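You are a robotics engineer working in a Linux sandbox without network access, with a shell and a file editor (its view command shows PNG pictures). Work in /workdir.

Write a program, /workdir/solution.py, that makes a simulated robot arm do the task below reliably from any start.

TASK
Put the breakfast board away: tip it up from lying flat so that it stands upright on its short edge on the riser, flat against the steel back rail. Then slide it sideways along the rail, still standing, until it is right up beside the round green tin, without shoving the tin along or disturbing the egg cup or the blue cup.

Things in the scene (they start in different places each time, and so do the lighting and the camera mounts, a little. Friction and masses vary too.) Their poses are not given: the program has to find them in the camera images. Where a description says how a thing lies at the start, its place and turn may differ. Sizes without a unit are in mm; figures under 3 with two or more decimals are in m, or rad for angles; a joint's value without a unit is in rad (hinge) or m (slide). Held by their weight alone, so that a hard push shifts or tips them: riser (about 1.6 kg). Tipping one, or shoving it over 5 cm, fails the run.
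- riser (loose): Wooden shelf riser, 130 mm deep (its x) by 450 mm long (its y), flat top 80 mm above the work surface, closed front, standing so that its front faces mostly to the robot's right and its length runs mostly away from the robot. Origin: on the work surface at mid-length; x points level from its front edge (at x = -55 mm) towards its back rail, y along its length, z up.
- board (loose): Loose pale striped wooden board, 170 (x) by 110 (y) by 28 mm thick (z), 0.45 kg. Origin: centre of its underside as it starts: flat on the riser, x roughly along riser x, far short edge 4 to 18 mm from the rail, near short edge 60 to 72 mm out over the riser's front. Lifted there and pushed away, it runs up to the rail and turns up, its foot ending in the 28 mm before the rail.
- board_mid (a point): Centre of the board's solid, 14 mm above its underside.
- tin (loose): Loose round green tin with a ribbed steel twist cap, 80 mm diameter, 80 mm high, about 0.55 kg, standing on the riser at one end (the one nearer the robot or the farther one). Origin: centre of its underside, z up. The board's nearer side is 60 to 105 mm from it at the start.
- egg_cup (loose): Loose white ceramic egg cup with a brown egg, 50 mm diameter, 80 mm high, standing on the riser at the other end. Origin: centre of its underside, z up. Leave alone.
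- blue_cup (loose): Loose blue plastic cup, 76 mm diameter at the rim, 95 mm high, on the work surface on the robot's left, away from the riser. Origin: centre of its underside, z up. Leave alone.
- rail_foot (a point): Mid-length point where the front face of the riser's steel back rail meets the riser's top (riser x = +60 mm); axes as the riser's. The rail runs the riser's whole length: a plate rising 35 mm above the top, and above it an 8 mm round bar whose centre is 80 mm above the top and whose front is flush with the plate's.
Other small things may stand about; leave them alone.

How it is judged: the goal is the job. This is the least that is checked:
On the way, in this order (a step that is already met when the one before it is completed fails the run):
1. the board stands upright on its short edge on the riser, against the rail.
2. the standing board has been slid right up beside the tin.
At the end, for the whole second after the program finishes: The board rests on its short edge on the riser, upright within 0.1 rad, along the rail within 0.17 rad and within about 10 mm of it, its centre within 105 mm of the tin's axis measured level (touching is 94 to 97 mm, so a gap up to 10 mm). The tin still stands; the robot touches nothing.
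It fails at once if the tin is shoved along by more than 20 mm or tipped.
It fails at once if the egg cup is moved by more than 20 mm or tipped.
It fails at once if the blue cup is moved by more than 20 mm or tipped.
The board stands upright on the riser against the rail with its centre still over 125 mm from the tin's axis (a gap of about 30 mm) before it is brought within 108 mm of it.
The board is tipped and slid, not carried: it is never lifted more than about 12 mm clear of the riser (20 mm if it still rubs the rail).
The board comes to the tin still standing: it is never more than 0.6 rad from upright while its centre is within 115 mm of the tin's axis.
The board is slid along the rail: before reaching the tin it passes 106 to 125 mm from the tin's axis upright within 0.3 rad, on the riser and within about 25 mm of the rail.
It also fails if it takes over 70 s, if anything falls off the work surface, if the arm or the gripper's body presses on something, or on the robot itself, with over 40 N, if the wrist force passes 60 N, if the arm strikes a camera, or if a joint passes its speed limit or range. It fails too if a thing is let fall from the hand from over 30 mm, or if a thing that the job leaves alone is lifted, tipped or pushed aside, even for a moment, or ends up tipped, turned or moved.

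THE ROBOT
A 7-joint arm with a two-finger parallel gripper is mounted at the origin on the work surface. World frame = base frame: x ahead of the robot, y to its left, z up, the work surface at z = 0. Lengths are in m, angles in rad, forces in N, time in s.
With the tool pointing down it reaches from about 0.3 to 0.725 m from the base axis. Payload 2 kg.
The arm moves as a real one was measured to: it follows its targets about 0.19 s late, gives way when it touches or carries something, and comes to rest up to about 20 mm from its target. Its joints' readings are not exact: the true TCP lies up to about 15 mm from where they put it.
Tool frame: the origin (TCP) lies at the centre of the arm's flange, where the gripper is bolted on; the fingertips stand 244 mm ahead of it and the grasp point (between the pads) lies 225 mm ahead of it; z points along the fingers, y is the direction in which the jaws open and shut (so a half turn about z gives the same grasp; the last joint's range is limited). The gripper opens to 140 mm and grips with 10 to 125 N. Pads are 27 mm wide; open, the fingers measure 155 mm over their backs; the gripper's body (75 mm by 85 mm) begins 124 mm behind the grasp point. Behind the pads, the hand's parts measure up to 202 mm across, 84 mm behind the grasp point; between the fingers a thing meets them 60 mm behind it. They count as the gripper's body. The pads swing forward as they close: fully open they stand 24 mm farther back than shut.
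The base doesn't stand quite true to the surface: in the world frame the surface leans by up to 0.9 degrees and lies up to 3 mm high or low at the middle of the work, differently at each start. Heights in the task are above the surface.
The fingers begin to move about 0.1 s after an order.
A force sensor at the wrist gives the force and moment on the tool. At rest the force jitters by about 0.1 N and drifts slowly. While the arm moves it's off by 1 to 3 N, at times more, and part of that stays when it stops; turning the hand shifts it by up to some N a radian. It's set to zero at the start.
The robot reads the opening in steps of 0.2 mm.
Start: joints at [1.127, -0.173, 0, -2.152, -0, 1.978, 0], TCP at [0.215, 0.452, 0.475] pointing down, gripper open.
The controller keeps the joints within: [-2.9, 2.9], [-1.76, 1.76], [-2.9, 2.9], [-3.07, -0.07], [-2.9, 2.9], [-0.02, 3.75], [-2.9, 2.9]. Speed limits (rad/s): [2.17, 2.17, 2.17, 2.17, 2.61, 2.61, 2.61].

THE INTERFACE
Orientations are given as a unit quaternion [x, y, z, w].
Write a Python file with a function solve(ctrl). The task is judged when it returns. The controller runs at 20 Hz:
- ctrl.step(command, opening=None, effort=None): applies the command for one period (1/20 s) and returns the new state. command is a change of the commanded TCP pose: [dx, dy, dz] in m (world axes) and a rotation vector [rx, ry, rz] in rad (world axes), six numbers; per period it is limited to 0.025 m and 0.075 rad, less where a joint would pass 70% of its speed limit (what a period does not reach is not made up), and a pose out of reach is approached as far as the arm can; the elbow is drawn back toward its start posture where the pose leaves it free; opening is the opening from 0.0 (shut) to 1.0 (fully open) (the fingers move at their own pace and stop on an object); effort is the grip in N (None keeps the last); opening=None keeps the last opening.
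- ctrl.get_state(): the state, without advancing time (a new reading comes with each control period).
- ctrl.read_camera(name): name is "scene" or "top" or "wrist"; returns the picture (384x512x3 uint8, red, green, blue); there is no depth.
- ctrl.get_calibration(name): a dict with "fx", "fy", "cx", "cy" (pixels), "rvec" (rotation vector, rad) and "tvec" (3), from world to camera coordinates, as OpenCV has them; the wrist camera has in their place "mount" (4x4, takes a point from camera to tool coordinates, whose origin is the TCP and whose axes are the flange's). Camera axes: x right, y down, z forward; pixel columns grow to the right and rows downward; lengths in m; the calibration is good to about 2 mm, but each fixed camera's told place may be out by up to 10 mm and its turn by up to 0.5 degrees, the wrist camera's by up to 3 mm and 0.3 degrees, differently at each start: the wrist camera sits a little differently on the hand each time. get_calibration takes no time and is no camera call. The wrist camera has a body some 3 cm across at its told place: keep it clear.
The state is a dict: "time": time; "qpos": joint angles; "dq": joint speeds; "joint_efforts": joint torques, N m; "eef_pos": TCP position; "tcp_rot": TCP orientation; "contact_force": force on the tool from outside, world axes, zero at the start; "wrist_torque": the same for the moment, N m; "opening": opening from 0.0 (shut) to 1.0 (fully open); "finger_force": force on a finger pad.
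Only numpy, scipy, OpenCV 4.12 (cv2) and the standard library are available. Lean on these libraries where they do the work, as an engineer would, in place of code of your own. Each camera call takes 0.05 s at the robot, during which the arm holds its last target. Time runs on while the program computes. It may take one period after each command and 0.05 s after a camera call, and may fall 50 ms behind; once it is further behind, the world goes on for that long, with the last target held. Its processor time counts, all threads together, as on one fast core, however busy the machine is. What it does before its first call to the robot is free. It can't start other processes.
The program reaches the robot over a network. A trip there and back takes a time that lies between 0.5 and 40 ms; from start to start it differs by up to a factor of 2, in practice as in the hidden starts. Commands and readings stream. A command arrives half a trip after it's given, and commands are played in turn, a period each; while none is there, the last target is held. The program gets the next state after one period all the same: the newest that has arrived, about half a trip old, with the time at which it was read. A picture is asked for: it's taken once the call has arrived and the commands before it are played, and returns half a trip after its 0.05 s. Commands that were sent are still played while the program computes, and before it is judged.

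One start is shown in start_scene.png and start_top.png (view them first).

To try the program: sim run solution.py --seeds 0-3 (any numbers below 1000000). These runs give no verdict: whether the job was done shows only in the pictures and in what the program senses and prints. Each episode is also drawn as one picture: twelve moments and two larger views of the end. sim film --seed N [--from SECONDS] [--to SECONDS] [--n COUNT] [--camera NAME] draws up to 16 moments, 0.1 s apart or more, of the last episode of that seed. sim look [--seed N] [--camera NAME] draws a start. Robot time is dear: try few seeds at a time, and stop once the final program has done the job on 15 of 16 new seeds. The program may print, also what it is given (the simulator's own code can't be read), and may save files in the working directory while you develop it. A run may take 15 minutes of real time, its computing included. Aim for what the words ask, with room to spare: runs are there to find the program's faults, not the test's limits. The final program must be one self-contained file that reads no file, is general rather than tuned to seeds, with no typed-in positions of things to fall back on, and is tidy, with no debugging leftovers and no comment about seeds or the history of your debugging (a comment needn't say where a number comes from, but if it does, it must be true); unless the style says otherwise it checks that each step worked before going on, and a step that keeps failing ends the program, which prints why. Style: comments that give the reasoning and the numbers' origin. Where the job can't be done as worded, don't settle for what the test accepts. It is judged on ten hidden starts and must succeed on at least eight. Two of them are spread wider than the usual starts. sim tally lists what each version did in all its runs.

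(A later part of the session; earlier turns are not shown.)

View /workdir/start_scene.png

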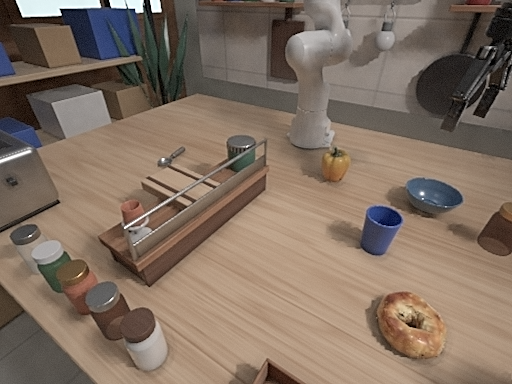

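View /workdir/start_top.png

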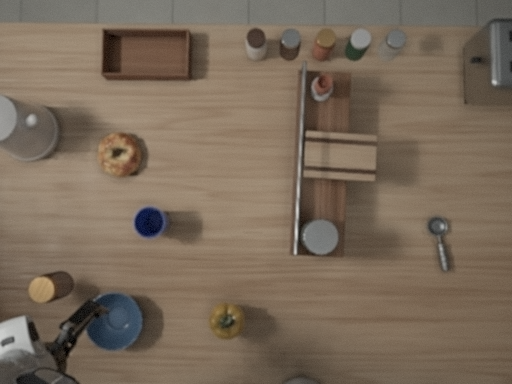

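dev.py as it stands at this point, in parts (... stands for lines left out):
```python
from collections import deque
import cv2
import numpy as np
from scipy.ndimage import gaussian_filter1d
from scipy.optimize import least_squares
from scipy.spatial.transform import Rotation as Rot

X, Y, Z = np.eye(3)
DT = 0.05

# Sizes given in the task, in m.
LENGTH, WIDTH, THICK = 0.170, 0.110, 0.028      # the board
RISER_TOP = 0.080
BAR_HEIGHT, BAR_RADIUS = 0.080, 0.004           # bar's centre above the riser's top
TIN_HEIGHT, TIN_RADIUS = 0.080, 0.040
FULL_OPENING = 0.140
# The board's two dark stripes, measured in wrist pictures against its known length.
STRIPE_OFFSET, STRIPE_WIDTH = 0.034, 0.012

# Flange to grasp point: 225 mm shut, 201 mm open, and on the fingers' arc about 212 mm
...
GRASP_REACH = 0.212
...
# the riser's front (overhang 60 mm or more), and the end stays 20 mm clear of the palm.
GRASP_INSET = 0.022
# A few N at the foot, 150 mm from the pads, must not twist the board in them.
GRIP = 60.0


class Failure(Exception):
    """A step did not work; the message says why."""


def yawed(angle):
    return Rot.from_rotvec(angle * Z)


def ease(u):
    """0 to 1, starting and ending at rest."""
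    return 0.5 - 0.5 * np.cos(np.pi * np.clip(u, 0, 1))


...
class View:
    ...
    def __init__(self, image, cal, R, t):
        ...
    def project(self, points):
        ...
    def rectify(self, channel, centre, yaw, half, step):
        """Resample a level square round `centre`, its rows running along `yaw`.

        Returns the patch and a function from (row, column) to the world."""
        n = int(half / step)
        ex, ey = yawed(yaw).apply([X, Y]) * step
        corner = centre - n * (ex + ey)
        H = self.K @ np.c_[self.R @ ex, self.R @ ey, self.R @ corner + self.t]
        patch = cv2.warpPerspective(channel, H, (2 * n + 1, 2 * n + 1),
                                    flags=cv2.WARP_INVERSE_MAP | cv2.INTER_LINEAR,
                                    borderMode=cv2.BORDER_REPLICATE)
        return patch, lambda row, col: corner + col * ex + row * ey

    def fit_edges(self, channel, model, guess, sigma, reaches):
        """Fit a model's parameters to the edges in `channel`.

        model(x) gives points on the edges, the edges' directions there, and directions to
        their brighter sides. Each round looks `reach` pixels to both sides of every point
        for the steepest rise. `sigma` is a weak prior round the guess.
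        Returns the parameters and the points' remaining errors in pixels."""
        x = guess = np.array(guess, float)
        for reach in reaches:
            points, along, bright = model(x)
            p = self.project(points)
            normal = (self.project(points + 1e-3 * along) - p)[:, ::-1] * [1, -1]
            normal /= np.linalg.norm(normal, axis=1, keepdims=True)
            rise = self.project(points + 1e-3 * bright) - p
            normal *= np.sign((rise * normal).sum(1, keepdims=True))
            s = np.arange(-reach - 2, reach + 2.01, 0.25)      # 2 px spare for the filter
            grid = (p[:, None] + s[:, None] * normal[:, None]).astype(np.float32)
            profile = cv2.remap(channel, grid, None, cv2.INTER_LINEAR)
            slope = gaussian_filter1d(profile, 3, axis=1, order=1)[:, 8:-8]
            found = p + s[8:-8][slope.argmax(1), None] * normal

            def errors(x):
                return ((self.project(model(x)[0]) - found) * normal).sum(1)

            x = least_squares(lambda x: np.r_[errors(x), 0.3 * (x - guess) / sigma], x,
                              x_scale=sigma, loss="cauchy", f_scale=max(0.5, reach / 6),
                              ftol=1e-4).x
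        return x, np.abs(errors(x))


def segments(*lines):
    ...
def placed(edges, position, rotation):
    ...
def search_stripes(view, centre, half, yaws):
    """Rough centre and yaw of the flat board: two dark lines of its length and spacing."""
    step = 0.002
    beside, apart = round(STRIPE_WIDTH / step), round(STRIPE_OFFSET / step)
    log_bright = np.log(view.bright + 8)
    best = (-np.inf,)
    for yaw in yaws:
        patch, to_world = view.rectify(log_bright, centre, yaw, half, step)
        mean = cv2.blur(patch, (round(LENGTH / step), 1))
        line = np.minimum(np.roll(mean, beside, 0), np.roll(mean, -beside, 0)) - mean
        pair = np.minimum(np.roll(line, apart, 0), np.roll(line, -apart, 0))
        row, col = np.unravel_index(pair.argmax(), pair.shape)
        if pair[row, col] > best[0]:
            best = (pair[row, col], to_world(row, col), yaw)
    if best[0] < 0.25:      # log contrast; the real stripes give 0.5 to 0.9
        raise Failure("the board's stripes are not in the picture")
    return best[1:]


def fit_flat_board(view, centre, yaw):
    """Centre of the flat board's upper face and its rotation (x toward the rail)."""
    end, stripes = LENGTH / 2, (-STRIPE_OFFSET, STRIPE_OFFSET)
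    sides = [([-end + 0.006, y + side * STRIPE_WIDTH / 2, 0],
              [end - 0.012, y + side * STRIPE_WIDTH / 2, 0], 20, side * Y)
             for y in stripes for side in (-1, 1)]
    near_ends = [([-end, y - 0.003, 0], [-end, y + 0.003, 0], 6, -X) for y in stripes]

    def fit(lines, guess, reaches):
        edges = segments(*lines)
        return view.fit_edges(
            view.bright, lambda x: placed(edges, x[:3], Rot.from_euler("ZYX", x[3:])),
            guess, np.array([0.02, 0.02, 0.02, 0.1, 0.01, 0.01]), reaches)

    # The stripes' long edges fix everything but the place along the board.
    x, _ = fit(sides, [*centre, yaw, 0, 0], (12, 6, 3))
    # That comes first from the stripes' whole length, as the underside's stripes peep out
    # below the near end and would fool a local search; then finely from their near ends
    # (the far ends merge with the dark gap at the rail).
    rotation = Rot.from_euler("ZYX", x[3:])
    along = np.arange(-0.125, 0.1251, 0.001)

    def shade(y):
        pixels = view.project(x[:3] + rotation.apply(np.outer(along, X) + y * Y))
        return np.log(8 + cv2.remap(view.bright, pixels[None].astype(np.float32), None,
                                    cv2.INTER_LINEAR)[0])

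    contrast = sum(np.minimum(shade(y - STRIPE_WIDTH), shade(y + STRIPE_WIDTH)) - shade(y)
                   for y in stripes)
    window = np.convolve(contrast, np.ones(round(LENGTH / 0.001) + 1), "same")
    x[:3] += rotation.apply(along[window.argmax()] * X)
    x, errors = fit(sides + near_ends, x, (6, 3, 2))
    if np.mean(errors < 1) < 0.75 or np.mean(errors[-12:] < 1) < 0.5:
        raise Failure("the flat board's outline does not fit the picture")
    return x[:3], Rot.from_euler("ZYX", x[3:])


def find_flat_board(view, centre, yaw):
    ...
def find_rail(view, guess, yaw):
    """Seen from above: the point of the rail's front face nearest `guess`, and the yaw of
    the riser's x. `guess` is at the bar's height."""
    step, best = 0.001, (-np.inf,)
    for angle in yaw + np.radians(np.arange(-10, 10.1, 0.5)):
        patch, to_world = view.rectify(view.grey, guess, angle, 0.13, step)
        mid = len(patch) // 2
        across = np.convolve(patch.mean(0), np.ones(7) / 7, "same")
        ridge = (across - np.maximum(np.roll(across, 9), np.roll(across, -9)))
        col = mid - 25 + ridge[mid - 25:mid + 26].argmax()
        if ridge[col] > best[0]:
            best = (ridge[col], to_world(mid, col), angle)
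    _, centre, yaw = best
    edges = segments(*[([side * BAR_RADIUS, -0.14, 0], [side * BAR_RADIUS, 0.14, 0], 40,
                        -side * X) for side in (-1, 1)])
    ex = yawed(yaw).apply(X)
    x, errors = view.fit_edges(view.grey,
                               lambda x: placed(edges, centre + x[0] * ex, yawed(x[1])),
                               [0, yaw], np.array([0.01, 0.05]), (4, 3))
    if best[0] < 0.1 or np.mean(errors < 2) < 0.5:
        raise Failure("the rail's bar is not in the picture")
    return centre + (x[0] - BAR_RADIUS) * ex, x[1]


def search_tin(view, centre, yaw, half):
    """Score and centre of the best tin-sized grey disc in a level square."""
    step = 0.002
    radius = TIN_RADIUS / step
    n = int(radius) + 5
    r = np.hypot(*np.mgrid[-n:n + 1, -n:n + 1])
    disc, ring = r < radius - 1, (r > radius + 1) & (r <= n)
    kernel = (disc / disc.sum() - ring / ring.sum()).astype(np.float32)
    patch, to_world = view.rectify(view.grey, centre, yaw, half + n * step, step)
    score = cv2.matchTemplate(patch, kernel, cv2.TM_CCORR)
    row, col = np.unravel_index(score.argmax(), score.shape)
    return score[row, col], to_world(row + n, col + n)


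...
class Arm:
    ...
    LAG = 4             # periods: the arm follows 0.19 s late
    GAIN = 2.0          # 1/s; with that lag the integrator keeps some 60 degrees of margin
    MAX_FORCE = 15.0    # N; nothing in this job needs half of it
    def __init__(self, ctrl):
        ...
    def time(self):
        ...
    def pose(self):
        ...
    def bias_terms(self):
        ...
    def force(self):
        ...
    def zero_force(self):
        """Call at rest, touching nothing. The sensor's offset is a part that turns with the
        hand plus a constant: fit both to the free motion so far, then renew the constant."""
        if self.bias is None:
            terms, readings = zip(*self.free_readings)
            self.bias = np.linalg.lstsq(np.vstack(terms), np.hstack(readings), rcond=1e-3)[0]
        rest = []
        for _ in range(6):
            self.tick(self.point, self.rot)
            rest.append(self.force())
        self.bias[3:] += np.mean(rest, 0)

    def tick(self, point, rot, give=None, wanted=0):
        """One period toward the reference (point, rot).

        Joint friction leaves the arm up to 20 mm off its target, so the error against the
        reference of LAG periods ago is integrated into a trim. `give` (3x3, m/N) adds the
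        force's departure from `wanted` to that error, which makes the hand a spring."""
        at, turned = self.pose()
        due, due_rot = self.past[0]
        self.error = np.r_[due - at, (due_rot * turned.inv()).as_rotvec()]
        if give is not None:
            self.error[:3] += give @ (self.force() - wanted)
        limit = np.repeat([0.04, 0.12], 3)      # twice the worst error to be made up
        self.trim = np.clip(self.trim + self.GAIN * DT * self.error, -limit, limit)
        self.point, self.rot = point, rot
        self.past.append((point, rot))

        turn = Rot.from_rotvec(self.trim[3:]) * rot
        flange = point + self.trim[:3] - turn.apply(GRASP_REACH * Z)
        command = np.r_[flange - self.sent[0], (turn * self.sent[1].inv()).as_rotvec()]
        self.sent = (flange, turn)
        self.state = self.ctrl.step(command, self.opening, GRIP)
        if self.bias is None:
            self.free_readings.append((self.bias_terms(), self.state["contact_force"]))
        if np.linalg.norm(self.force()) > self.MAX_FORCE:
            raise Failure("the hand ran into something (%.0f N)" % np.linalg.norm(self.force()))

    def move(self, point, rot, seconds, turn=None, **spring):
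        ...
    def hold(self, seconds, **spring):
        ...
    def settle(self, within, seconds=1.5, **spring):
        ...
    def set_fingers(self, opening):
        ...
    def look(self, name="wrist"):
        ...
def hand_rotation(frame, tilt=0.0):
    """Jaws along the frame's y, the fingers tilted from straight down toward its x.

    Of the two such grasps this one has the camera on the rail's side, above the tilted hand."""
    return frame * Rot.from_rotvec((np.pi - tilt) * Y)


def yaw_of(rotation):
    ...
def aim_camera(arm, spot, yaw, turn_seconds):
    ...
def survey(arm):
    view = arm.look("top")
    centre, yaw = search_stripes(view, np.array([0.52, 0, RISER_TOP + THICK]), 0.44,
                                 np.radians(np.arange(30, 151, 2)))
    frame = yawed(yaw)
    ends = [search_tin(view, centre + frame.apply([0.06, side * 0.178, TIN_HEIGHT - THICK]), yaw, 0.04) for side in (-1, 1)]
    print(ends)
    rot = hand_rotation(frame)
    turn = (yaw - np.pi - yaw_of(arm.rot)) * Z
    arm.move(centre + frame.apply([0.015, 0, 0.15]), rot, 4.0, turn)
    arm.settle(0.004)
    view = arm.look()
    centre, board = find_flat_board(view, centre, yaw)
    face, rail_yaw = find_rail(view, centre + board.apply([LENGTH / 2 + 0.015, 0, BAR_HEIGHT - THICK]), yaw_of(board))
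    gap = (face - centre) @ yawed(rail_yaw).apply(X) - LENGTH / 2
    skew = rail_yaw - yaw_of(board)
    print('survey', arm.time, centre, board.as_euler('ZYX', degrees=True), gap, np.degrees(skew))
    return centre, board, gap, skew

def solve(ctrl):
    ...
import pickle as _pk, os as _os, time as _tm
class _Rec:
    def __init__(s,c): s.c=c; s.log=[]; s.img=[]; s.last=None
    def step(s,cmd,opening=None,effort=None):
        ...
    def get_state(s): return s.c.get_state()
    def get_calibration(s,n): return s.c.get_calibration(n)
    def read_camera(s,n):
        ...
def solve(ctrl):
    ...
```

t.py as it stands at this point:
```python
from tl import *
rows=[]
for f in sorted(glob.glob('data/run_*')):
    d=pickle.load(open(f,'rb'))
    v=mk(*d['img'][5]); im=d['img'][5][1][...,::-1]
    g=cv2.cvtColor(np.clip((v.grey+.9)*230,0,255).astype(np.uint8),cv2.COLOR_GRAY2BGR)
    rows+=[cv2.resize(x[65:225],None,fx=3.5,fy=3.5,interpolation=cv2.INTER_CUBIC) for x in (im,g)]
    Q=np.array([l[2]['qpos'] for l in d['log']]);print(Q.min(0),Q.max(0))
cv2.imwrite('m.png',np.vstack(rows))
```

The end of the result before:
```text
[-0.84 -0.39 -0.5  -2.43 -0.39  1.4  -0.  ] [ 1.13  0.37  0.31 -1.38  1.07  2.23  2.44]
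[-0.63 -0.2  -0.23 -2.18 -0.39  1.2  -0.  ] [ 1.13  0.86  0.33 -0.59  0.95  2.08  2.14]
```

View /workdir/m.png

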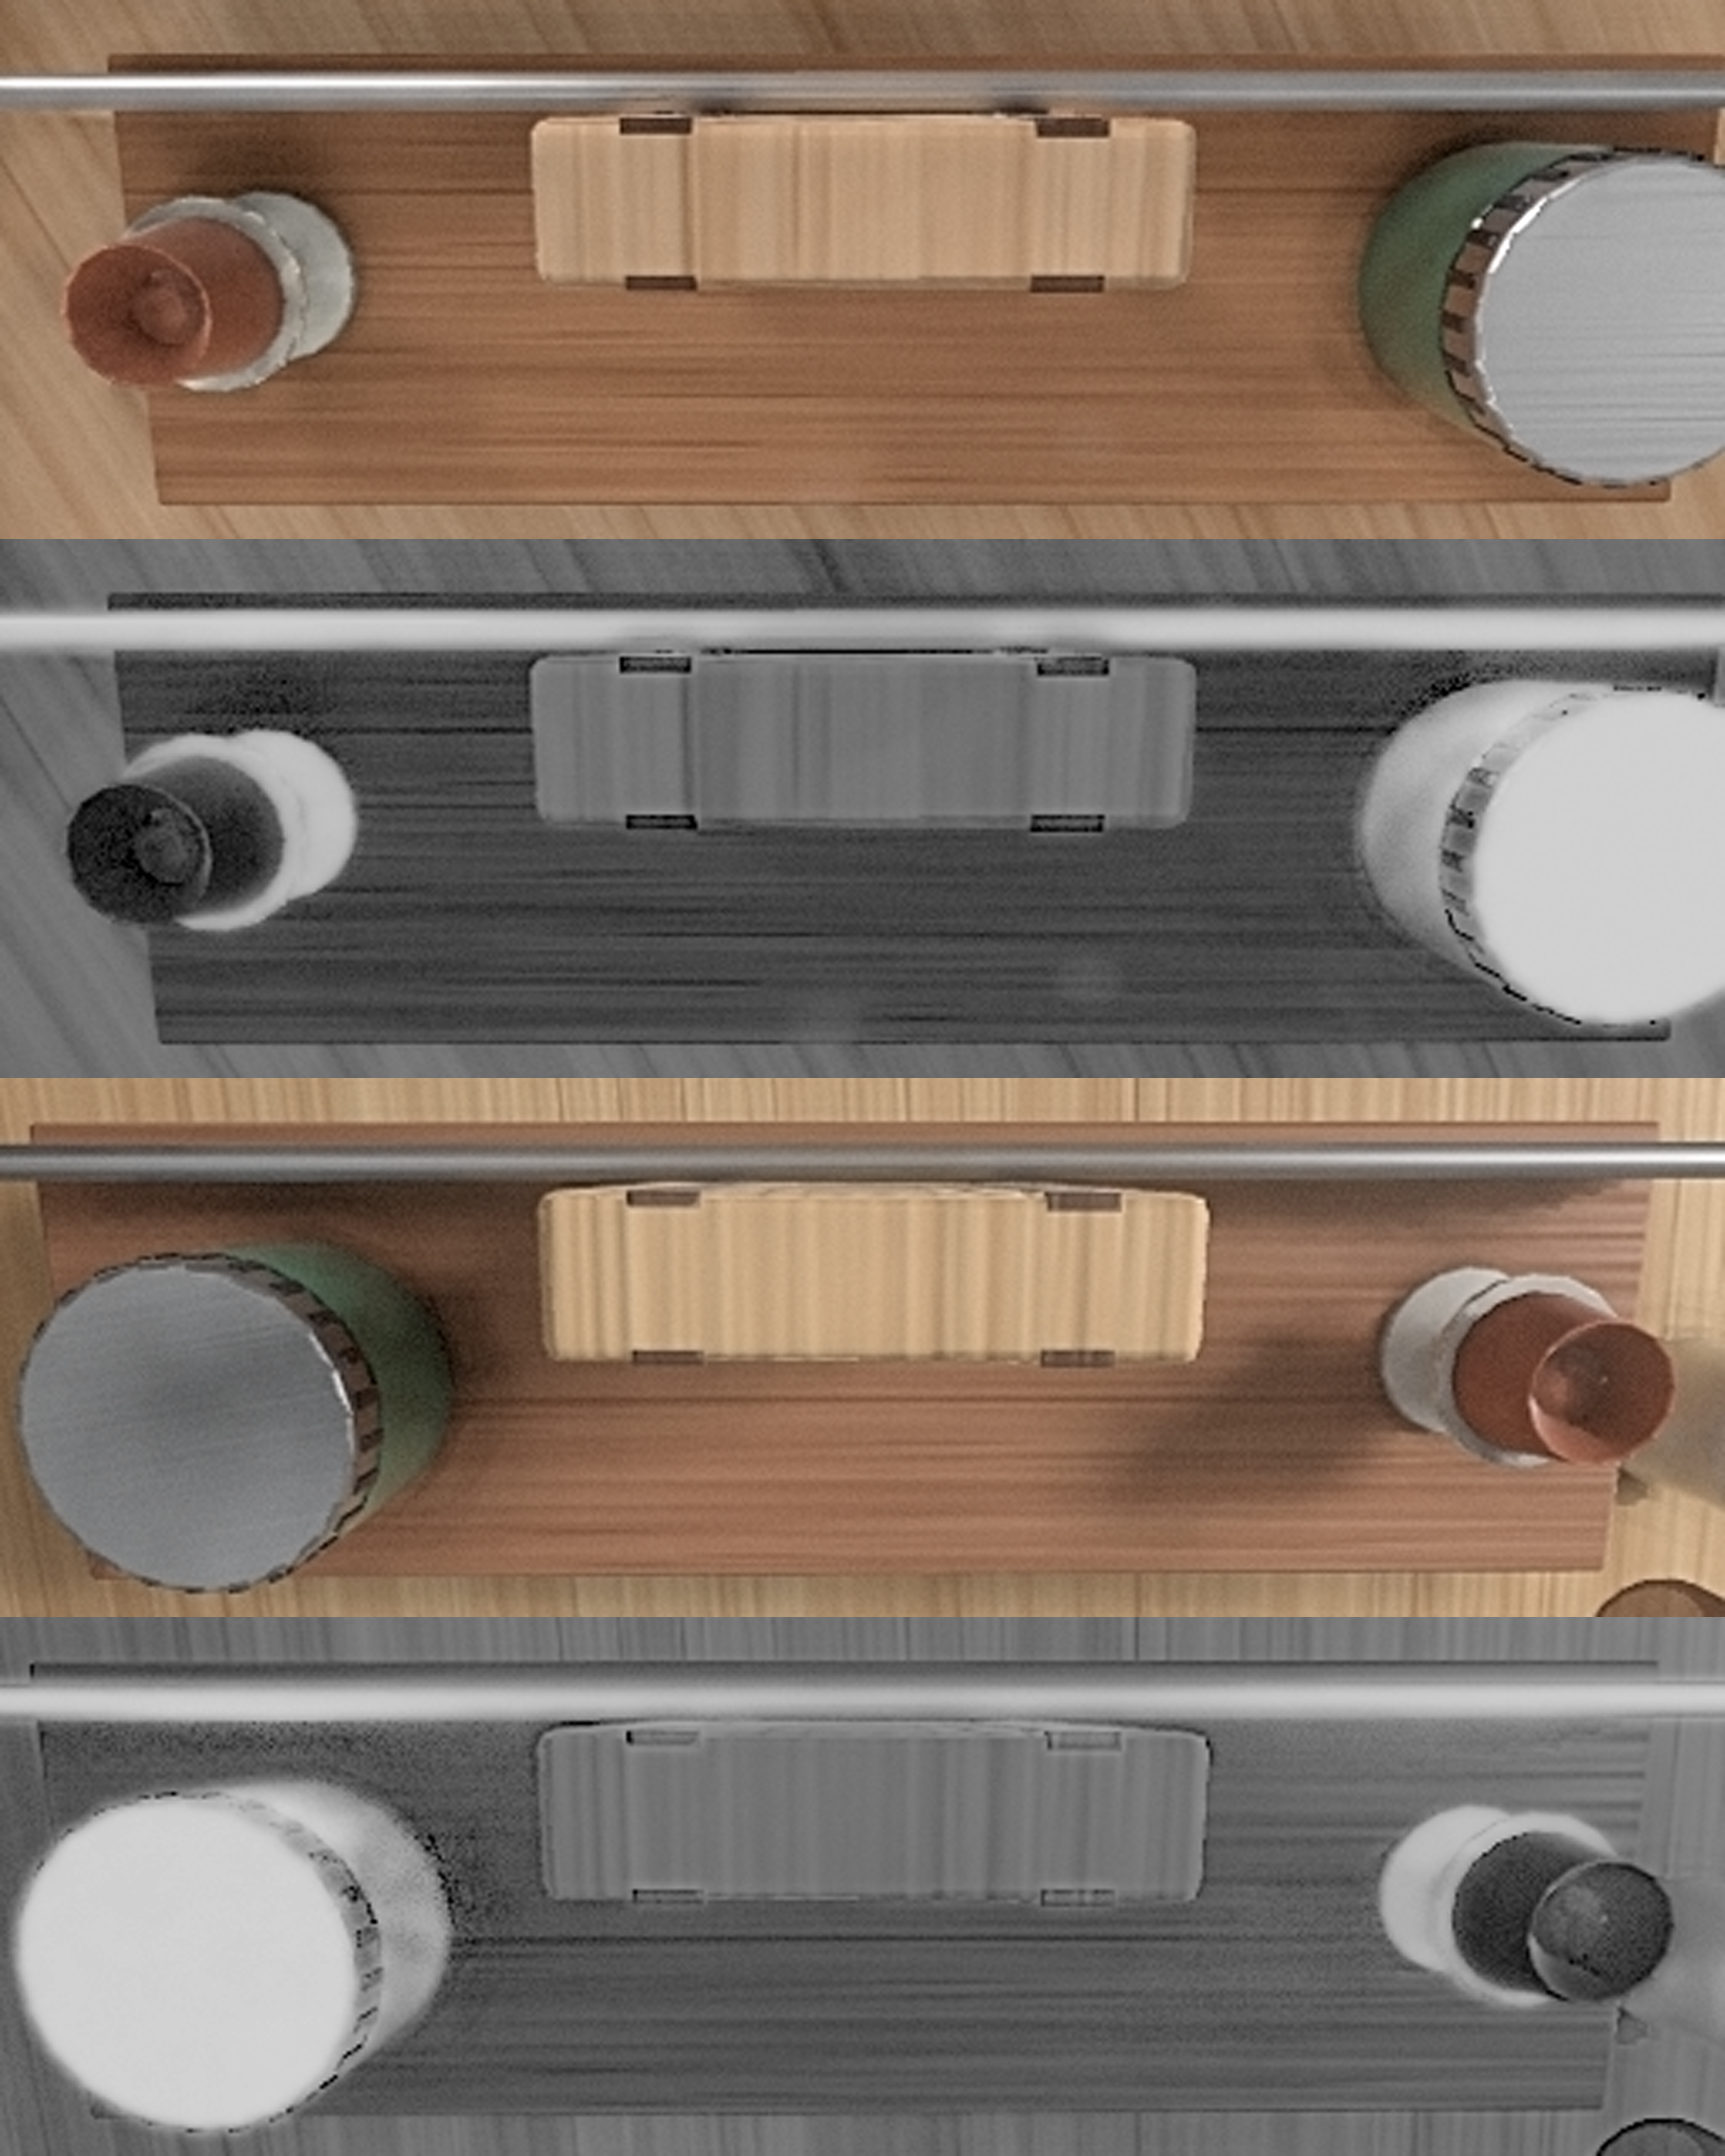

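```bash
cd /workdir; cat > solution.py <<'E'
"""Stand the breakfast board up against the riser's rail and slide it up to the tin.

1. The top camera finds the board roughly, and the end at which the tin stands.
2. The wrist camera measures the board and the rail.
3. The tilted hand takes the overhanging end by its two sides and swings it up. The hand
   acts as a soft spring, so the board's foot stays on the riser and runs up to the rail.
4. The hand lets go, and the wrist camera measures board, rail and tin in one picture.
5. The hand takes the board from above and slides it by the measured distance.
   4 and 5 repeat until the picture shows the job done.

Only relative measurements are trusted: the joint readings misplace the hand by up to 15 mm,
and by different amounts in different postures.

A "rail" frame has its origin where the rail's face meets the riser's top, x pointing into
the rail, y along it and z up. Units are m, rad, N and s.
"""
from collections import deque
from typing import NamedTuple

import cv2
import numpy as np
from scipy.ndimage import gaussian_filter1d
from scipy.optimize import least_squares
from scipy.spatial.transform import Rotation as Rot

X, Y, Z = np.eye(3)
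DT = 0.05

# Sizes given in the task.
LENGTH, WIDTH, THICK = 0.170, 0.110, 0.028      # the board
RISER_TOP = 0.080
BAR_HEIGHT, BAR_RADIUS = 0.080, 0.004           # the bar's centre above the riser's top
TIN_HEIGHT, TIN_RADIUS = 0.080, 0.040
FULL_OPENING = 0.140
# The two dark stripes inlaid in each face of the board, measured in wrist pictures.
STRIPE_OFFSET, STRIPE_WIDTH, STRIPE_DEPTH = 0.034, 0.012, 0.0025

# Flange to grasp point: 225 mm shut, 201 mm open, and on the fingers' arc about 212 mm
# when they hold the board's width.
GRASP_REACH = 0.212
# The pads hold this far from the board's end. Their tips then stop 15 mm short of the
# riser's front at the least overhang (60 mm), and the end stays 20 mm clear of the palm.
GRASP_INSET = 0.022
# A few N at the foot, 150 mm from the pads, must not twist the board in them.
GRIP = 60.0
# The hand as a spring, m/N. A 5 mm error in the geometry then makes 2.5 N, well under the
# 7 N or so at the bar that would begin to tip the riser.
GIVE = 1 / 500
# Of the board's 4.4 N the hand carries this much; the rest keeps the foot on the riser.
CARRIED = 1.5
# Aiming this far into the rail makes the spring press on it with about 1 N.
RAIL_PRELOAD = 0.002
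# The gap to the tin may be 0 to 10 mm. Aim close, but a measuring error short of touching.
TIN_GAP, TIN_GAP_MAX = 0.003, 0.006
RAIL_GAP_MAX = 0.004
# A slide with its check takes up to 17 s, and the job may take 70 s.
LAST_SLIDE_START = 52.0


class Failure(Exception):
    """A step did not work; the message says why."""


class Frame(NamedTuple):
    origin: np.ndarray
    rot: Rot

    def at(self, local):
        return self.origin + self.rot.apply(local)

    def inv(self):
        return Frame(-self.rot.inv().apply(self.origin), self.rot.inv())

    def __matmul__(self, other):
        return Frame(self.at(other.origin), self.rot * other.rot)

    def shifted(self, local):
        return Frame(self.at(local), self.rot)

    def toward(self, other, share):
        turn = (other.rot * self.rot.inv()).as_rotvec()
        return Frame(self.origin + share * (other.origin - self.origin),
                     Rot.from_rotvec(share * turn) * self.rot)

    @property
    def yaw(self):
        ex = self.rot.apply(X)
        return np.arctan2(ex[1], ex[0])


def yawed(angle):
    return Rot.from_rotvec(angle * Z)


def ease(u):
    """0 to 1, starting and ending at rest."""
    return 0.5 - 0.5 * np.cos(np.pi * np.clip(u, 0, 1))


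# ---------------------------------------------------------------------------- vision

class View:
    """One picture; `camera` takes points from the frame worked in to the camera's."""

    def __init__(self, image, cal, camera):
        self.image, self.cal, self.camera = image, cal, camera
        self.K = np.array([[cal["fx"], 0, cal["cx"]], [0, cal["fy"], cal["cy"]], [0, 0, 1]])
        self.R, self.t = camera.rot.as_matrix(), camera.origin
        rgb = image.astype(np.float32)
        self.bright = rgb.mean(2)
        # High on steel and low on the reddish wood, whatever the light's strength.
        self.grey = np.log((rgb[..., 2] + 10) / (rgb[..., 0] + 10))

    def within(self, frame):
        """The same picture, worked on in `frame`'s coordinates."""
        return View(self.image, self.cal, self.camera @ frame)

    def project(self, points):
        q = (points @ self.R.T + self.t) @ self.K.T
        return q[..., :2] / q[..., 2:]

    def rectify(self, channel, centre, yaw, half, step):
        """Resample a level square round `centre`, its rows running along `yaw`.

        Returns the patch and a function from (row, column) back to a point."""
        n = round(half / step)
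        ex, ey = yawed(yaw).apply([X, Y]) * step
        corner = centre - n * (ex + ey)
        H = self.K @ np.c_[self.R @ ex, self.R @ ey, self.R @ corner + self.t]
        patch = cv2.warpPerspective(channel, H, (2 * n + 1, 2 * n + 1),
                                    flags=cv2.WARP_INVERSE_MAP | cv2.INTER_LINEAR,
                                    borderMode=cv2.BORDER_REPLICATE)
        return patch, lambda row, col: corner + col * ex + row * ey

    def fit_edges(self, channel, model, guess, sigma, reaches):
        """Fit a model's parameters to the edges in `channel`.

        model(x) gives points on the edges, the edges' directions there, and directions to
        their higher sides. Each round looks `reach` pixels to both sides of every point for
        the steepest rise. `sigma` is a weak prior round the guess.
        Returns the parameters and the points' remaining errors in pixels."""
        x = guess = np.array(guess, float)
        sigma = np.array(sigma)
        for reach in reaches:
            points, along, higher = model(x)
            p = self.project(points)
            normal = (self.project(points + 1e-3 * along) - p)[:, ::-1] * [1, -1]
            normal /= np.linalg.norm(normal, axis=1, keepdims=True)
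            rise = self.project(points + 1e-3 * higher) - p
            normal *= np.sign((rise * normal).sum(1, keepdims=True))
            s = np.arange(-reach - 2, reach + 2.01, 0.25)      # 2 px spare for the filter
            grid = (p[:, None] + s[:, None] * normal[:, None]).astype(np.float32)
            profile = cv2.remap(channel, grid, None, cv2.INTER_LINEAR,
                                borderMode=cv2.BORDER_REPLICATE)
            slope = gaussian_filter1d(profile, 3, axis=1, order=1)[:, 8:-8]
            found = p + s[8:-8][slope.argmax(1), None] * normal
            seen = np.all((p > 0) & (p < channel.shape[::-1]), axis=1)

            def errors(x):
                return ((self.project(model(x)[0]) - found) * normal).sum(1) * seen

            x = least_squares(lambda x: np.r_[errors(x), 0.3 * (x - guess) / sigma], x,
                              x_scale=sigma, loss="cauchy", f_scale=max(0.5, reach / 6),
                              ftol=1e-4).x
        return x, np.where(seen, np.abs(errors(x)), np.inf)


def segments(*lines):
    """Edge samples for fit_edges from (start, end, count, higher side) lines."""
    rows = [(p, np.subtract(b, a) / np.linalg.norm(np.subtract(b, a)), side)
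            for a, b, count, side in lines for p in np.linspace(a, b, count)]
    return np.array(rows).transpose(1, 0, 2)


def placed(edges, position, rotation):
    points, along, higher = edges @ rotation.as_matrix().T
    return points + position, along, higher


def search_stripes(view, centre, half, yaws):
    """The flat board's rough frame: two dark lines of its stripes' length and spacing."""
    step = 0.002
    beside, apart = round(STRIPE_WIDTH / step), round(STRIPE_OFFSET / step)
    log_bright = np.log(view.bright + 8)
    best, board = -np.inf, None
    for yaw in yaws:
        patch, to_point = view.rectify(log_bright, centre, yaw, half, step)
        mean = cv2.blur(patch, (round(LENGTH / step), 1))
        line = np.minimum(np.roll(mean, beside, 0), np.roll(mean, -beside, 0)) - mean
        pair = np.minimum(np.roll(line, apart, 0), np.roll(line, -apart, 0))
        row, col = np.unravel_index(pair.argmax(), pair.shape)
        if pair[row, col] > best:
            best, board = pair[row, col], Frame(to_point(row, col), yawed(yaw))
    if best < 0.25:     # log contrast; the stripes give 0.5 to 0.9 in the top picture
        raise Failure("the board's stripes are not in the picture")
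    return board


def find_flat_board(view, guess):
    """The flat board's frame (centre of its upper face, x toward the rail)."""
    rough = search_stripes(view, guess.origin, 0.13, guess.yaw + np.radians(np.arange(-5, 6)))
    end, stripes = LENGTH / 2, (-STRIPE_OFFSET, STRIPE_OFFSET)
    sides = [([-end + 0.006, y + side * STRIPE_WIDTH / 2, 0],
              [end - 0.012, y + side * STRIPE_WIDTH / 2, 0], 20, side * Y)
             for y in stripes for side in (-1, 1)]
    near_ends = [([-end, y - 0.003, 0], [-end, y + 0.003, 0], 6, -X) for y in stripes]

    def frame(x):
        return Frame(x[:3].copy(), Rot.from_euler("ZYX", x[3:]))

    def fit(lines, start, reaches):
        edges = segments(*lines)
        return view.fit_edges(view.bright, lambda x: placed(edges, *frame(x)), start,
                              [0.02, 0.02, 0.02, 0.1, 0.01, 0.01], reaches)

    # The stripes' long edges fix everything but the place along the board.
    x, _ = fit(sides, [*rough.origin, rough.yaw, 0, 0], (12, 6, 3))

    # That comes first from the stripes' whole length, as the underside's stripes peep out
    # below the near end and would fool a local search; then finely from their near ends
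    # (the far ends merge with the dark gap at the rail).
    along = np.linspace(-0.125, 0.125, 251)

    def shade(y):
        pixels = view.project(frame(x).at(np.outer(along, X) + y * Y)).astype(np.float32)
        return np.log(8 + cv2.remap(view.bright, pixels[None], None, cv2.INTER_LINEAR)[0])

    contrast = sum(np.minimum(shade(y - STRIPE_WIDTH), shade(y + STRIPE_WIDTH)) - shade(y)
                   for y in stripes)
    window = np.convolve(contrast, np.ones(np.sum(np.abs(along) <= end)), "same")
    x[:3] = frame(x).at(along[window.argmax()] * X)
    x, errors = fit(sides + near_ends, x, (6, 3, 2))
    if np.mean(errors < 1) < 0.7 or np.mean(errors[-12:] < 1) < 0.4:
        raise Failure("the flat board's stripes do not fit the picture")
    return frame(x)


def find_rail(view, guess):
    """The rail frame abreast of the point `guess`, from its bar seen from above."""
    step, span = 0.001, 25      # the bar is sought within 25 mm and 10 degrees of the guess
    best, centre, yaw = -np.inf, None, None
    for angle in np.radians(np.arange(-10, 10.1, 0.5)):
        patch, to_point = view.rectify(view.grey, guess + BAR_HEIGHT * Z, angle, 0.13, step)
        mid = len(patch) // 2
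        across = np.convolve(patch.mean(0), np.ones(7) / 7, "same")     # a bar's width
        ridge = across - np.maximum(np.roll(across, 9), np.roll(across, -9))
        col = mid - span + ridge[mid - span:mid + span + 1].argmax()
        if ridge[col] > best:
            best, centre, yaw = ridge[col], to_point(mid, col), angle
    edges = segments(*[([side * BAR_RADIUS, -0.14, 0], [side * BAR_RADIUS, 0.14, 0], 40,
                        -side * X) for side in (-1, 1)])
    (shift, yaw), errors = view.fit_edges(
        view.grey, lambda x: placed(edges, centre + x[0] * X, yawed(x[1])),
        [0, yaw], [0.01, 0.05], (4, 3))
    if best < 0.1 or np.mean(errors < 2) < 0.4:
        raise Failure("the rail's bar is not in the picture")
    return Frame(centre + (shift - BAR_RADIUS) * X - BAR_HEIGHT * Z, yawed(yaw))


def search_tin(view, centre, half):
    """Score and centre of the best grey disc of the tin's size in a level square."""
    step = 0.002
    radius = TIN_RADIUS / step
    n = round(radius) + 5
    r = np.hypot(*np.mgrid[-n:n + 1, -n:n + 1])
    disc, ring = r < radius - 1, (r > radius + 1) & (r <= n)
    kernel = (disc / disc.sum() - ring / ring.sum()).astype(np.float32)
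    patch, to_point = view.rectify(view.grey, centre, 0, half + n * step, step)
    score = cv2.matchTemplate(patch, kernel, cv2.TM_CCORR)
    row, col = np.unravel_index(score.argmax(), score.shape)
    return score[row, col], to_point(row + n, col + n)


def find_tin(view, guess):
    """The centre of the tin's cap, at the height of `guess`."""
    _, rough = search_tin(view, guess, 0.03)
    angle = np.linspace(0, 2 * np.pi, 90, endpoint=False)
    out = np.c_[np.cos(angle), np.sin(angle), 0 * angle]
    (x, y, radius), errors = view.fit_edges(
        view.grey, lambda p: ([p[0], p[1], guess[2]] + p[2] * out, np.cross(Z, out), -out),
        [*rough[:2], TIN_RADIUS], [0.01, 0.01, 0.001], (8, 4, 3))
    if np.mean(errors < 1.5) < 0.45 or abs(radius - TIN_RADIUS) > 0.003:
        raise Failure("the tin's cap does not fit the picture")
    return np.array([x, y, guess[2]])


def find_standing_board(view, guess):
    """The frame of the standing board's top end, seen from above in rail coordinates.

    The end is a pale oblong on the darker riser, with four dark tabs where the stripes end."""
    step = 0.0005
    ys, xs = np.mgrid[-120:121, -36:29] * step      # the end and 4 to 5 mm of riser round it
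    face = (np.abs(xs) <= THICK / 2) & (np.abs(ys) <= WIDTH / 2)
    tabs = ((np.abs(xs) >= THICK / 2 - STRIPE_DEPTH)
            & (np.abs(np.abs(ys) - STRIPE_OFFSET) <= STRIPE_WIDTH / 2))
    template = np.where(face, np.where(tabs, 0, 1), 0.5).astype(np.float32)
    best, rough = -np.inf, None
    for yaw in np.radians(np.arange(-8, 9, 2)):
        patch, to_point = view.rectify(view.bright, guess, yaw, 0.085, step)
        score = cv2.matchTemplate(patch, template, cv2.TM_CCOEFF_NORMED)
        row, col = np.unravel_index(score.argmax(), score.shape)
        if score[row, col] > best:
            best, rough = score[row, col], [*to_point(row + 120, col + 36), yaw]

    inner, lines = THICK / 2 - STRIPE_DEPTH, []
    for sy in (-1, 1):
        y = sy * STRIPE_OFFSET
        # The end's corners are rounded, so its outline lies some 2 mm below the top.
        lines.append(([-0.01, sy * WIDTH / 2, -0.002], [0.01, sy * WIDTH / 2, -0.002], 8,
                      -sy * Y))
        for sx in (-1, 1):
            lines.append(([sx * inner, y - 0.004, 0], [sx * inner, y + 0.004, 0], 6, -sx * X))
            for side in (-1, 1):
                edge = y + side * STRIPE_WIDTH / 2
                lines.append(([sx * (inner + 0.0008), edge, 0],
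                              [sx * (inner + 0.0018), edge, 0], 3, side * Y))
    edges = segments(*lines)
    x, errors = view.fit_edges(view.bright, lambda x: placed(edges, x[:3], yawed(x[3])),
                               rough, [0.01, 0.01, 0.01, 0.05], (5, 3, 2))
    if np.mean(errors < 1) < 0.55 or abs(x[2] - guess[2]) > 0.015:
        raise Failure("the board is not standing at the rail")
    return Frame(x[:3], yawed(x[3]))


# ------------------------------------------------------------------------------- arm

class Arm:
    """Moves the hand's frame (origin at the grasp point) and reads the contact force."""

    LAG = 4             # periods: the arm follows 0.19 s late
    GAIN = 2.0          # 1/s; with that lag the integrator keeps some 60 degrees of margin
    MAX_FORCE = 15.0    # nothing in this job needs half of it

    def __init__(self, ctrl):
        self.ctrl = ctrl
        self.state = ctrl.get_state()
        self.goal = self.hand
        self.past = deque([self.goal] * self.LAG, maxlen=self.LAG)
        self.sent = self.hand
        self.trim = np.zeros(6)
        self.error = np.zeros(6)
        self.opening = 1.0
        mount = np.asarray(ctrl.get_calibration("wrist")["mount"])
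        self.mount = Frame(mount[:3, 3] - GRASP_REACH * Z, Rot.from_matrix(mount[:3, :3]))
        self.free_readings = []
        self.bias = None

    @property
    def time(self):
        return self.state["time"]

    @property
    def hand(self):
        flange = Frame(np.asarray(self.state["eef_pos"]), Rot.from_quat(self.state["tcp_rot"]))
        return flange.shifted(GRASP_REACH * Z)

    def bias_terms(self):
        return np.c_[self.hand.rot.as_matrix(), np.eye(3)]

    def force(self):
        offset = 0 if self.bias is None else self.bias_terms() @ self.bias
        return self.state["contact_force"] - offset

    def zero_force(self):
        """Call at rest, touching nothing. The sensor's offset is a part that turns with the
        hand plus a constant: fit both to the first free motion, then renew the constant."""
        if self.bias is None:
            terms, readings = zip(*self.free_readings)
            self.bias = np.linalg.lstsq(np.vstack(terms), np.hstack(readings), rcond=1e-3)[0]
        rest = []
        for _ in range(6):
            self.tick(self.goal)
            rest.append(self.force())
        self.bias[3:] += np.mean(rest, 0)

    def send(self, target):
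        """Command the hand's frame; the controller takes changes of the flange's pose."""
        shift = target.at(-GRASP_REACH * Z) - self.sent.at(-GRASP_REACH * Z)
        turn = (target.rot * self.sent.rot.inv()).as_rotvec()
        # What is beyond one period's limits (25 mm, 0.075 rad) is left for the next.
        share = 1 / max(1, np.linalg.norm(shift) / 0.024, np.linalg.norm(turn) / 0.072)
        flange = Frame(self.sent.at(-GRASP_REACH * Z) + share * shift,
                       Rot.from_rotvec(share * turn) * self.sent.rot)
        self.sent = flange.shifted(GRASP_REACH * Z)
        self.state = self.ctrl.step(share * np.r_[shift, turn], self.opening, GRIP)

    def tick(self, goal, give=None, wanted=0):
        """One period toward `goal`.

        Joint friction leaves the arm up to 20 mm off its target, so the error against the
        goal of LAG periods ago is integrated into a trim. `give` (3x3, m/N) adds the force's
        departure from `wanted` to that error, which makes the hand a spring."""
        hand, due = self.hand, self.past[0]
        self.error = np.r_[due.origin - hand.origin, (due.rot * hand.rot.inv()).as_rotvec()]
        if give is not None:
            self.error[:3] += give @ (self.force() - wanted)
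        limit = np.repeat([0.04, 0.12], 3)      # about twice the worst error to be made up
        self.trim = np.clip(self.trim + self.GAIN * DT * self.error, -limit, limit)
        self.goal = goal
        self.past.append(goal)
        self.send(Frame(goal.origin + self.trim[:3], Rot.from_rotvec(self.trim[3:]) * goal.rot))
        if self.bias is None:
            self.free_readings.append((self.bias_terms(), self.state["contact_force"]))
        force = np.linalg.norm(self.force())
        if force > self.MAX_FORCE:
            self.stay()
            self.trim[:] = 0
            self.send(self.hand)
            raise Failure("the hand ran into something (%.0f N)" % force)

    def stay(self):
        """Make the hand's present pose the goal, without a jump in the command."""
        self.trim += np.r_[self.goal.origin - self.hand.origin,
                           (self.goal.rot * self.hand.rot.inv()).as_rotvec()]
        self.goal = self.hand
        self.past.extend([self.goal] * self.LAG)

    def move(self, goal, seconds, via=None, **spring):
        """A straight line; `via`, the halfway pose, picks the way round for a big turn."""
        start = self.goal
        via = via or start.toward(goal, 0.5)
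        steps = round(seconds / DT)
        for k in range(1, steps + 1):
            u = 2 * ease(k / steps)
            self.tick(start.toward(via, u) if u < 1 else via.toward(goal, u - 1), **spring)

    def hold(self, seconds, **spring):
        for _ in range(round(seconds / DT)):
            self.tick(self.goal, **spring)

    def settle(self, within, seconds=1.5, **spring):
        """Wait until the hand is nearly still and `within` of its goal, or time is up."""
        self.hold(self.LAG * DT, **spring)
        for _ in range(round(seconds / DT)):
            before = self.hand.origin
            self.tick(self.goal, **spring)
            if np.linalg.norm(self.hand.origin - before) < 0.003 * DT and self.miss() < within:
                return

    def miss(self):
        """The pose error as a length; an angle counts by what it does at the board's foot."""
        return max(np.linalg.norm(self.error[:3]),
                   (LENGTH - GRASP_INSET) * np.linalg.norm(self.error[3:]))

    def set_fingers(self, opening):
        """Open or shut, wait until the fingers stop, and return their gap."""
        self.opening = opening
        self.hold(0.3)
        recent = deque(maxlen=4)
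        for _ in range(round(2 / DT)):
            self.hold(DT)
            recent.append(self.state["opening"] * FULL_OPENING)
            if len(recent) == 4 and np.ptp(recent) < 0.0005:
                break
        return recent[-1]

    def grip_board(self):
        gap = self.set_fingers(0.0)
        if abs(gap - WIDTH) > 0.008:
            raise Failure("the fingers shut to %.0f mm, not to the board's width" % (gap * 1e3))

    def let_go(self):
        self.stay()
        if self.set_fingers(1.0) < FULL_OPENING - 0.01:
            raise Failure("the fingers did not open")

    def look(self, name="wrist"):
        image = self.ctrl.read_camera(name)
        cal = self.ctrl.get_calibration(name)
        self.state = self.ctrl.get_state()
        if name == "wrist":
            return View(image, cal, (self.hand @ self.mount).inv())
        return View(image, cal, Frame(np.ravel(cal["tvec"]),
                                      Rot.from_rotvec(np.ravel(cal["rvec"]))))


def hand_at(frame, local, tilt=0.0):
    """Jaws along the frame's y, the fingers tilted from straight down toward its x.

    Of the two such grasps this one has the camera on the rail's side, above a tilted hand."""
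    return Frame(frame.at(local), frame.rot * Rot.from_rotvec((np.pi - tilt) * Y))


def camera_at(arm, frame, local):
    """The upright hand pose that brings the wrist camera to a point of `frame`."""
    return hand_at(frame, local).shifted(-arm.mount.origin)


# ----------------------------------------------------------------------------- steps

def retry(step, tries=3):
    """Call step(0), step(1), ... until one works."""
    for attempt in range(tries):
        try:
            return step(attempt)
        except Failure as why:
            if attempt == tries - 1:
                raise
            print("trying again:", why)


def locate(arm):
    """From the top camera: the board's rough frame and the tin's cap in that frame."""
    view = arm.look("top")
    # Search all the arm reaches, and every yaw at which the riser's front faces right.
    board = search_stripes(view, np.array([0.5, 0, RISER_TOP + THICK]), 0.45,
                           np.radians(np.arange(30, 151, 2)))
    # By the task's figures the tin's axis is 155 to 200 mm to one side of the board's
    # centre and about 50 mm nearer the rail.
    view = view.within(board)
    score, tin = max((search_tin(view, np.array([0.05, side * 0.178, TIN_HEIGHT - THICK]), 0.045)
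                      for side in (-1, 1)), key=lambda found: found[0])
    if score < 0.12:
        raise Failure("there is no tin beside the board")
    return board, tin


def survey(arm, rough):
    """With the hand upright over the rail: the board's frame, and the rail's in it."""
    def pose(attempt):
        # From 350 mm straight above the bar, the bar hides neither plate nor board.
        return camera_at(arm, rough, [LENGTH / 2 + 0.01 - 0.015 * attempt, 0, 0.35])

    # The half turn that brings the camera to the rail's side has to go clockwise: the other
    # way round is beyond the last joint's range.
    turn = -((arm.goal.yaw - pose(0).yaw) % (2 * np.pi))
    via = Frame((arm.goal.origin + pose(0).origin) / 2, yawed(turn / 2) * arm.goal.rot)
    arm.move(pose(0), 4.0, via)

    def measure(attempt):
        if attempt:
            arm.move(pose(attempt), 0.6)
        arm.settle(0.004)
        view = arm.look()
        board = find_flat_board(view, rough)
        # The board's far end is 4 to 18 mm from the rail.
        return board, find_rail(view.within(board), np.array([LENGTH / 2 + 0.011, 0, -THICK]))

    return retry(measure)


def choose_tilt(rail):
    """The hand's tilt at the grasp; at the end it leans back by what is left of 90 degrees.

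    A steep hand keeps the wrist high above the clutter, but leaning back takes reach. The
    arm's shoulder is 333 mm up, its wrist lies 107 mm behind and 88 mm beside the flange,
    and the two are 720 mm apart when the elbow is straight."""
    for tilt in np.radians(np.arange(60, 75, 2)):
        end = hand_at(rail, [-THICK / 2, 0, LENGTH - GRASP_INSET], tilt - np.pi / 2)
        reach = end.at(-(GRASP_REACH + 0.107) * Z) - 0.333 * Z
        axis = end.rot.apply(Z)
        along = reach @ axis
        if np.hypot(along, np.linalg.norm(reach - along * axis) - 0.088) < 0.68:
            break
    return tilt


def grasp_flat_board(arm, board, tilt):
    """Take the overhanging end. Returns the board's frame as it lay and as it is held, both
    as seen from the tilted hand."""
    hold = np.array([GRASP_INSET - LENGTH / 2, 0, -THICK / 2])

    def grasp(attempt):
        if attempt:
            arm.let_go()
        # 70 mm back, the open fingertips are 40 mm short of the board's end.
        arm.move(hand_at(board, hold, tilt).shifted(-(0.07 + 0.01 * attempt) * Z),
                 1.2 if attempt else 2.5)
        arm.settle(0.003)
        lying = find_flat_board(arm.look(), board)
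        arm.zero_force()
        arm.move(hand_at(lying, hold, tilt), 1.5)
        arm.settle(0.002, 1.0)
        arm.grip_board()
        held = find_flat_board(arm.look(), lying)
        off = arm.hand.inv().at(held.at(hold))
        if np.linalg.norm(off) > 0.012:
            raise Failure("the board sits %.0f mm off in the hand" % (np.linalg.norm(off) * 1e3))
        return lying, held, off[1]

    return retry(grasp)


def tip_up(arm, held, rail_tilted, rail_upright, tilt):
    """Swing the held board up about its far lower edge and let go of it.

    Its far upper edge leads by THICK * sin(angle) and is to slide down the rail's plate, so
    the lower edge backs away by that much. The rail's frame is blended from where the tilted
    hand saw it to where the upright hand did, which takes out most of the joints' errors."""
    pivot = held.shifted([LENGTH / 2, 0, -THICK])
    grasp = pivot.inv() @ arm.hand
    start = rail_tilted.inv() @ pivot
    seated = Frame(np.array([RAIL_PRELOAD, start.origin[1], 0]), Rot.identity())
    give = GIVE * np.eye(3)
    steps = round(8.0 / DT)
    for k in range(1, steps + 1):
        angle = np.pi / 2 * ease(k / steps)
        rail = rail_tilted.toward(rail_upright, min(angle / tilt, 1))
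        closing = ease(angle / 0.6)     # the gap and the skew go in the first 35 degrees
        swing = Frame(-THICK * np.sin(angle) * X, Rot.from_rotvec(angle * Y))
        wanted = rail.rot.apply([-0.5 * closing, 0, -CARRIED * ease(angle / 0.1)])
        arm.tick(rail @ start.toward(seated, closing) @ swing @ grasp, give, wanted)
    arm.settle(0.002, 0.8, give=give, wanted=wanted)
    # Let go more than atan(THICK / LENGTH) = 0.16 rad from upright, the board would fall.
    if np.linalg.norm(arm.error[3:]) > 0.1:
        raise Failure("the arm cannot bring the board upright")
    if abs(arm.state["opening"] * FULL_OPENING - WIDTH) > 0.008:
        raise Failure("the board slipped out of the hand")
    arm.let_go()


class Layout(NamedTuple):
    """What a look from above shows, in coordinates of the surveyed rail frame."""
    top: Frame          # the standing board's top end
    rail: Frame
    tin: np.ndarray     # the centre of its cap

    @property
    def rail_gap(self):
        corners = self.top.at([[THICK / 2, WIDTH / 2, 0], [THICK / 2, -WIDTH / 2, 0]])
        return -self.rail.inv().at(corners)[:, 0].min()

    @property
    def tin_gap(self):
        outside = np.abs(self.top.inv().at(self.tin)[:2]) - [THICK / 2, WIDTH / 2]
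        return np.linalg.norm(np.maximum(outside, 0)) - TIN_RADIUS


def inspect(arm, rail, top, tin):
    """Lift the open hand off the board and measure it, the rail and the tin from above.
    `top` and `tin` are where the board's top end and the tin's cap should be."""
    # 60 mm up, the open fingertips clear the board's top by 30 mm.
    arm.move(hand_at(rail, rail.inv().at(arm.goal.origin) + 0.06 * Z), 1.3)

    def measure(attempt):
        # Straight above the board's corner at the rail, on the tin's side, no face of the
        # board hides anything.
        side = np.sign(tin[1] - top[1])
        arm.move(camera_at(arm, rail, [0.004, top[1] + side * (WIDTH / 2 - 0.02 * attempt),
                                       LENGTH + 0.235 + 0.01 * attempt]), 1.2)
        arm.settle(0.003, 1.0)
        view = arm.look().within(rail)
        board = find_standing_board(view, top)
        floor = board.origin[2] - LENGTH
        return Layout(board, find_rail(view, np.array([0, board.origin[1], floor])),
                      find_tin(view, np.array([tin[0], tin[1], floor + TIN_HEIGHT])))

    return retry(measure)


def slide(arm, surveyed, seen):
    """Take the standing board from above, seat it on the rail, slide it up to the tin and
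    let go. Returns where its top end should now be, in the surveyed frame."""
    rail, top = surveyed @ seen.rail, surveyed @ seen.top
    start, tin = rail.inv().at(top.origin), seen.rail.inv().at(seen.tin)
    # The tin's axis lies a little in front of the board, so a front corner is nearest to it.
    ahead = np.clip(-THICK - tin[0], 0, 0.75 * TIN_RADIUS)
    stop = tin[1] - np.sign(tin[1] - start[1]) * (
        WIDTH / 2 + np.sqrt((TIN_RADIUS + TIN_GAP) ** 2 - ahead ** 2))

    def grasp(attempt):
        if attempt:
            arm.let_go()
        arm.move(hand_at(top, 0.04 * Z), 1.3)
        arm.move(hand_at(top, -GRASP_INSET * Z), 1.2)
        arm.settle(0.0015, 1.0)
        arm.zero_force()
        arm.grip_board()

    retry(grasp, 2)

    # Soft toward the rail and the riser, but stiff along the rail, where friction would
    # otherwise hold the board back from its stop.
    ey = rail.rot.apply(Y)
    spring = dict(give=GIVE * (np.eye(3) - np.outer(ey, ey)),
                  wanted=rail.rot.apply([-0.5, 0, -CARRIED]))
    x, z = RAIL_PRELOAD - THICK / 2, LENGTH - GRASP_INSET
    arm.move(hand_at(rail, [x, start[1], z]), 0.8, **spring)
    arm.move(hand_at(rail, [x, stop, z]), 1.0 + abs(stop - start[1]) / 0.03, **spring)
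    arm.settle(0.001, 1.0, **spring)
    arm.let_go()
    return seen.rail.at([-THICK / 2, stop, LENGTH])


def put_board_away(arm):
    rough, tin = retry(lambda _: locate(arm))
    board, rail_in_board = survey(arm, rough)
    tilt = choose_tilt(board @ rail_in_board)
    lying, held, off_centre = grasp_flat_board(arm, board, tilt)

    # The jaws centre the board, so what it seems to be off centre is the camera's mounting
    # error. Left in, it would shift the board toward or from the tin at every later grasp.
    arm.mount = Frame(arm.mount.origin - off_centre * Y, arm.mount.rot)
    board, lying, held = (frame.shifted(-off_centre * Y) for frame in (board, lying, held))

    rail = board @ rail_in_board
    tip_up(arm, held, lying @ rail_in_board, rail, tilt)
    top = np.array([-THICK / 2, rail.inv().at(arm.hand.origin)[1], LENGTH])
    seen = inspect(arm, rail, top, rail_in_board.inv().at(tin))
    while True:
        print("at %.0f s the board stands %.1f mm from the rail and %.1f mm from the tin"
              % (arm.time, seen.rail_gap * 1e3, seen.tin_gap * 1e3))
        if seen.rail_gap < RAIL_GAP_MAX and seen.tin_gap < TIN_GAP_MAX:
            return
        if arm.time > LAST_SLIDE_START:
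            raise Failure("there is no time left to slide the board closer")
        seen = inspect(arm, rail, slide(arm, rail, seen), seen.tin)


def solve(ctrl):
    try:
        put_board_away(Arm(ctrl))
        print("done")
    except Failure as why:
        print("stopped:", why)
E
cat > dbg.py <<'E'

DBG=[]
def _wrap(name):
    f=globals()[name]
    def g(*a,**k):
        r=f(*a,**k); DBG.append((name,repr(r) if 0 else _fmt(r))); return r
    globals()[name]=g
def _fmt(r):
    if isinstance(r,Frame): return 'F(%s %s)'%(np.round(r.origin*1e3,1),np.round(r.rot.as_euler('ZYX',degrees=True),2))
    if isinstance(r,tuple): return ' | '.join(_fmt(x) for x in r)
    return 'None' if r is None else str(np.round(np.array(r)*1e3,1))
for _n in ('locate','survey','choose_tilt','grasp_flat_board','inspect','slide','search_tin'): _wrap(_n)
_fe=View.fit_edges
def _fe2(s,*a):
    x,e=_fe(s,*a); DBG.append(('  fit','n=%d in1=%.2f in1.5=%.2f in2=%.2f last=%.4f'%(len(e),np.mean(e<1),np.mean(e<1.5),np.mean(e<2),x[-1]))); return x,e
View.fit_edges=_fe2
E
cat > mk.sh <<'E'
cat solution.py dbg.py rec.py > dev.py
E
cat > t.py <<'E'
import pickle,glob
from solution import *
exec(open('dbg.py').read())
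np.set_printoptions(precision=4,suppress=True)
for f in sorted(glob.glob('data/run_*')):
    d=pickle.load(open(f,'rb')); n,im,cal,s=d['img'][5]; m=d['dbg']['mount']
    cam=(Frame(s['eef_pos'],Rot.from_quat(s['tcp_rot']))@Frame(m[:3,3],Rot.from_matrix(m[:3,:3]))).inv()
    v=View(im,cal,cam).within(Frame(d['dbg']['foot'],Rot.from_quat(d['dbg']['riser'])))
    b=find_standing_board(v,np.array([-.014,0,.17])); fl=b.origin[2]-.17
    r=find_rail(v,np.array([0,b.origin[1],fl])); t=find_tin(v,np.array([-.05,-.18 if '16286' in f else .165,fl+.08]))
    L=Layout(b,r,t);print(_fmt(L),L.rail_gap,L.tin_gap)
for x in DBG: print(*x)
E
python3 t.py
```

```text
F([-16.    1.6 168.3] [-0.33  0.    0.  ]) | F([-0.9  1.6 -1.7] [-0.09  0.    0.  ]) | [ -50.  -177.5   78.3] 0.0013259252373599502 0.08573099907738724
F([-16.5  -3.2 169.6] [-0.51  0.    0.  ]) | F([-1.6 -3.2 -0.4] [-0.21  0.    0.  ]) | [-57.1 154.8  79.6] 0.0011804624571289226 0.0664063954811335
  fit n=64 in1=0.98 in1.5=0.98 in2=0.98 last=-0.0058
  fit n=80 in1=0.94 in1.5=0.94 in2=0.95 last=-0.0016
  fit n=90 in1=0.51 in1.5=0.61 in2=0.64 last=0.0388
  fit n=64 in1=0.98 in1.5=0.98 in2=1.00 last=-0.0088
  fit n=80 in1=0.51 in1.5=0.78 in2=0.84 last=-0.0037
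  fit n=90 in1=0.78 in1.5=0.90 in2=0.92 last=0.0390
```

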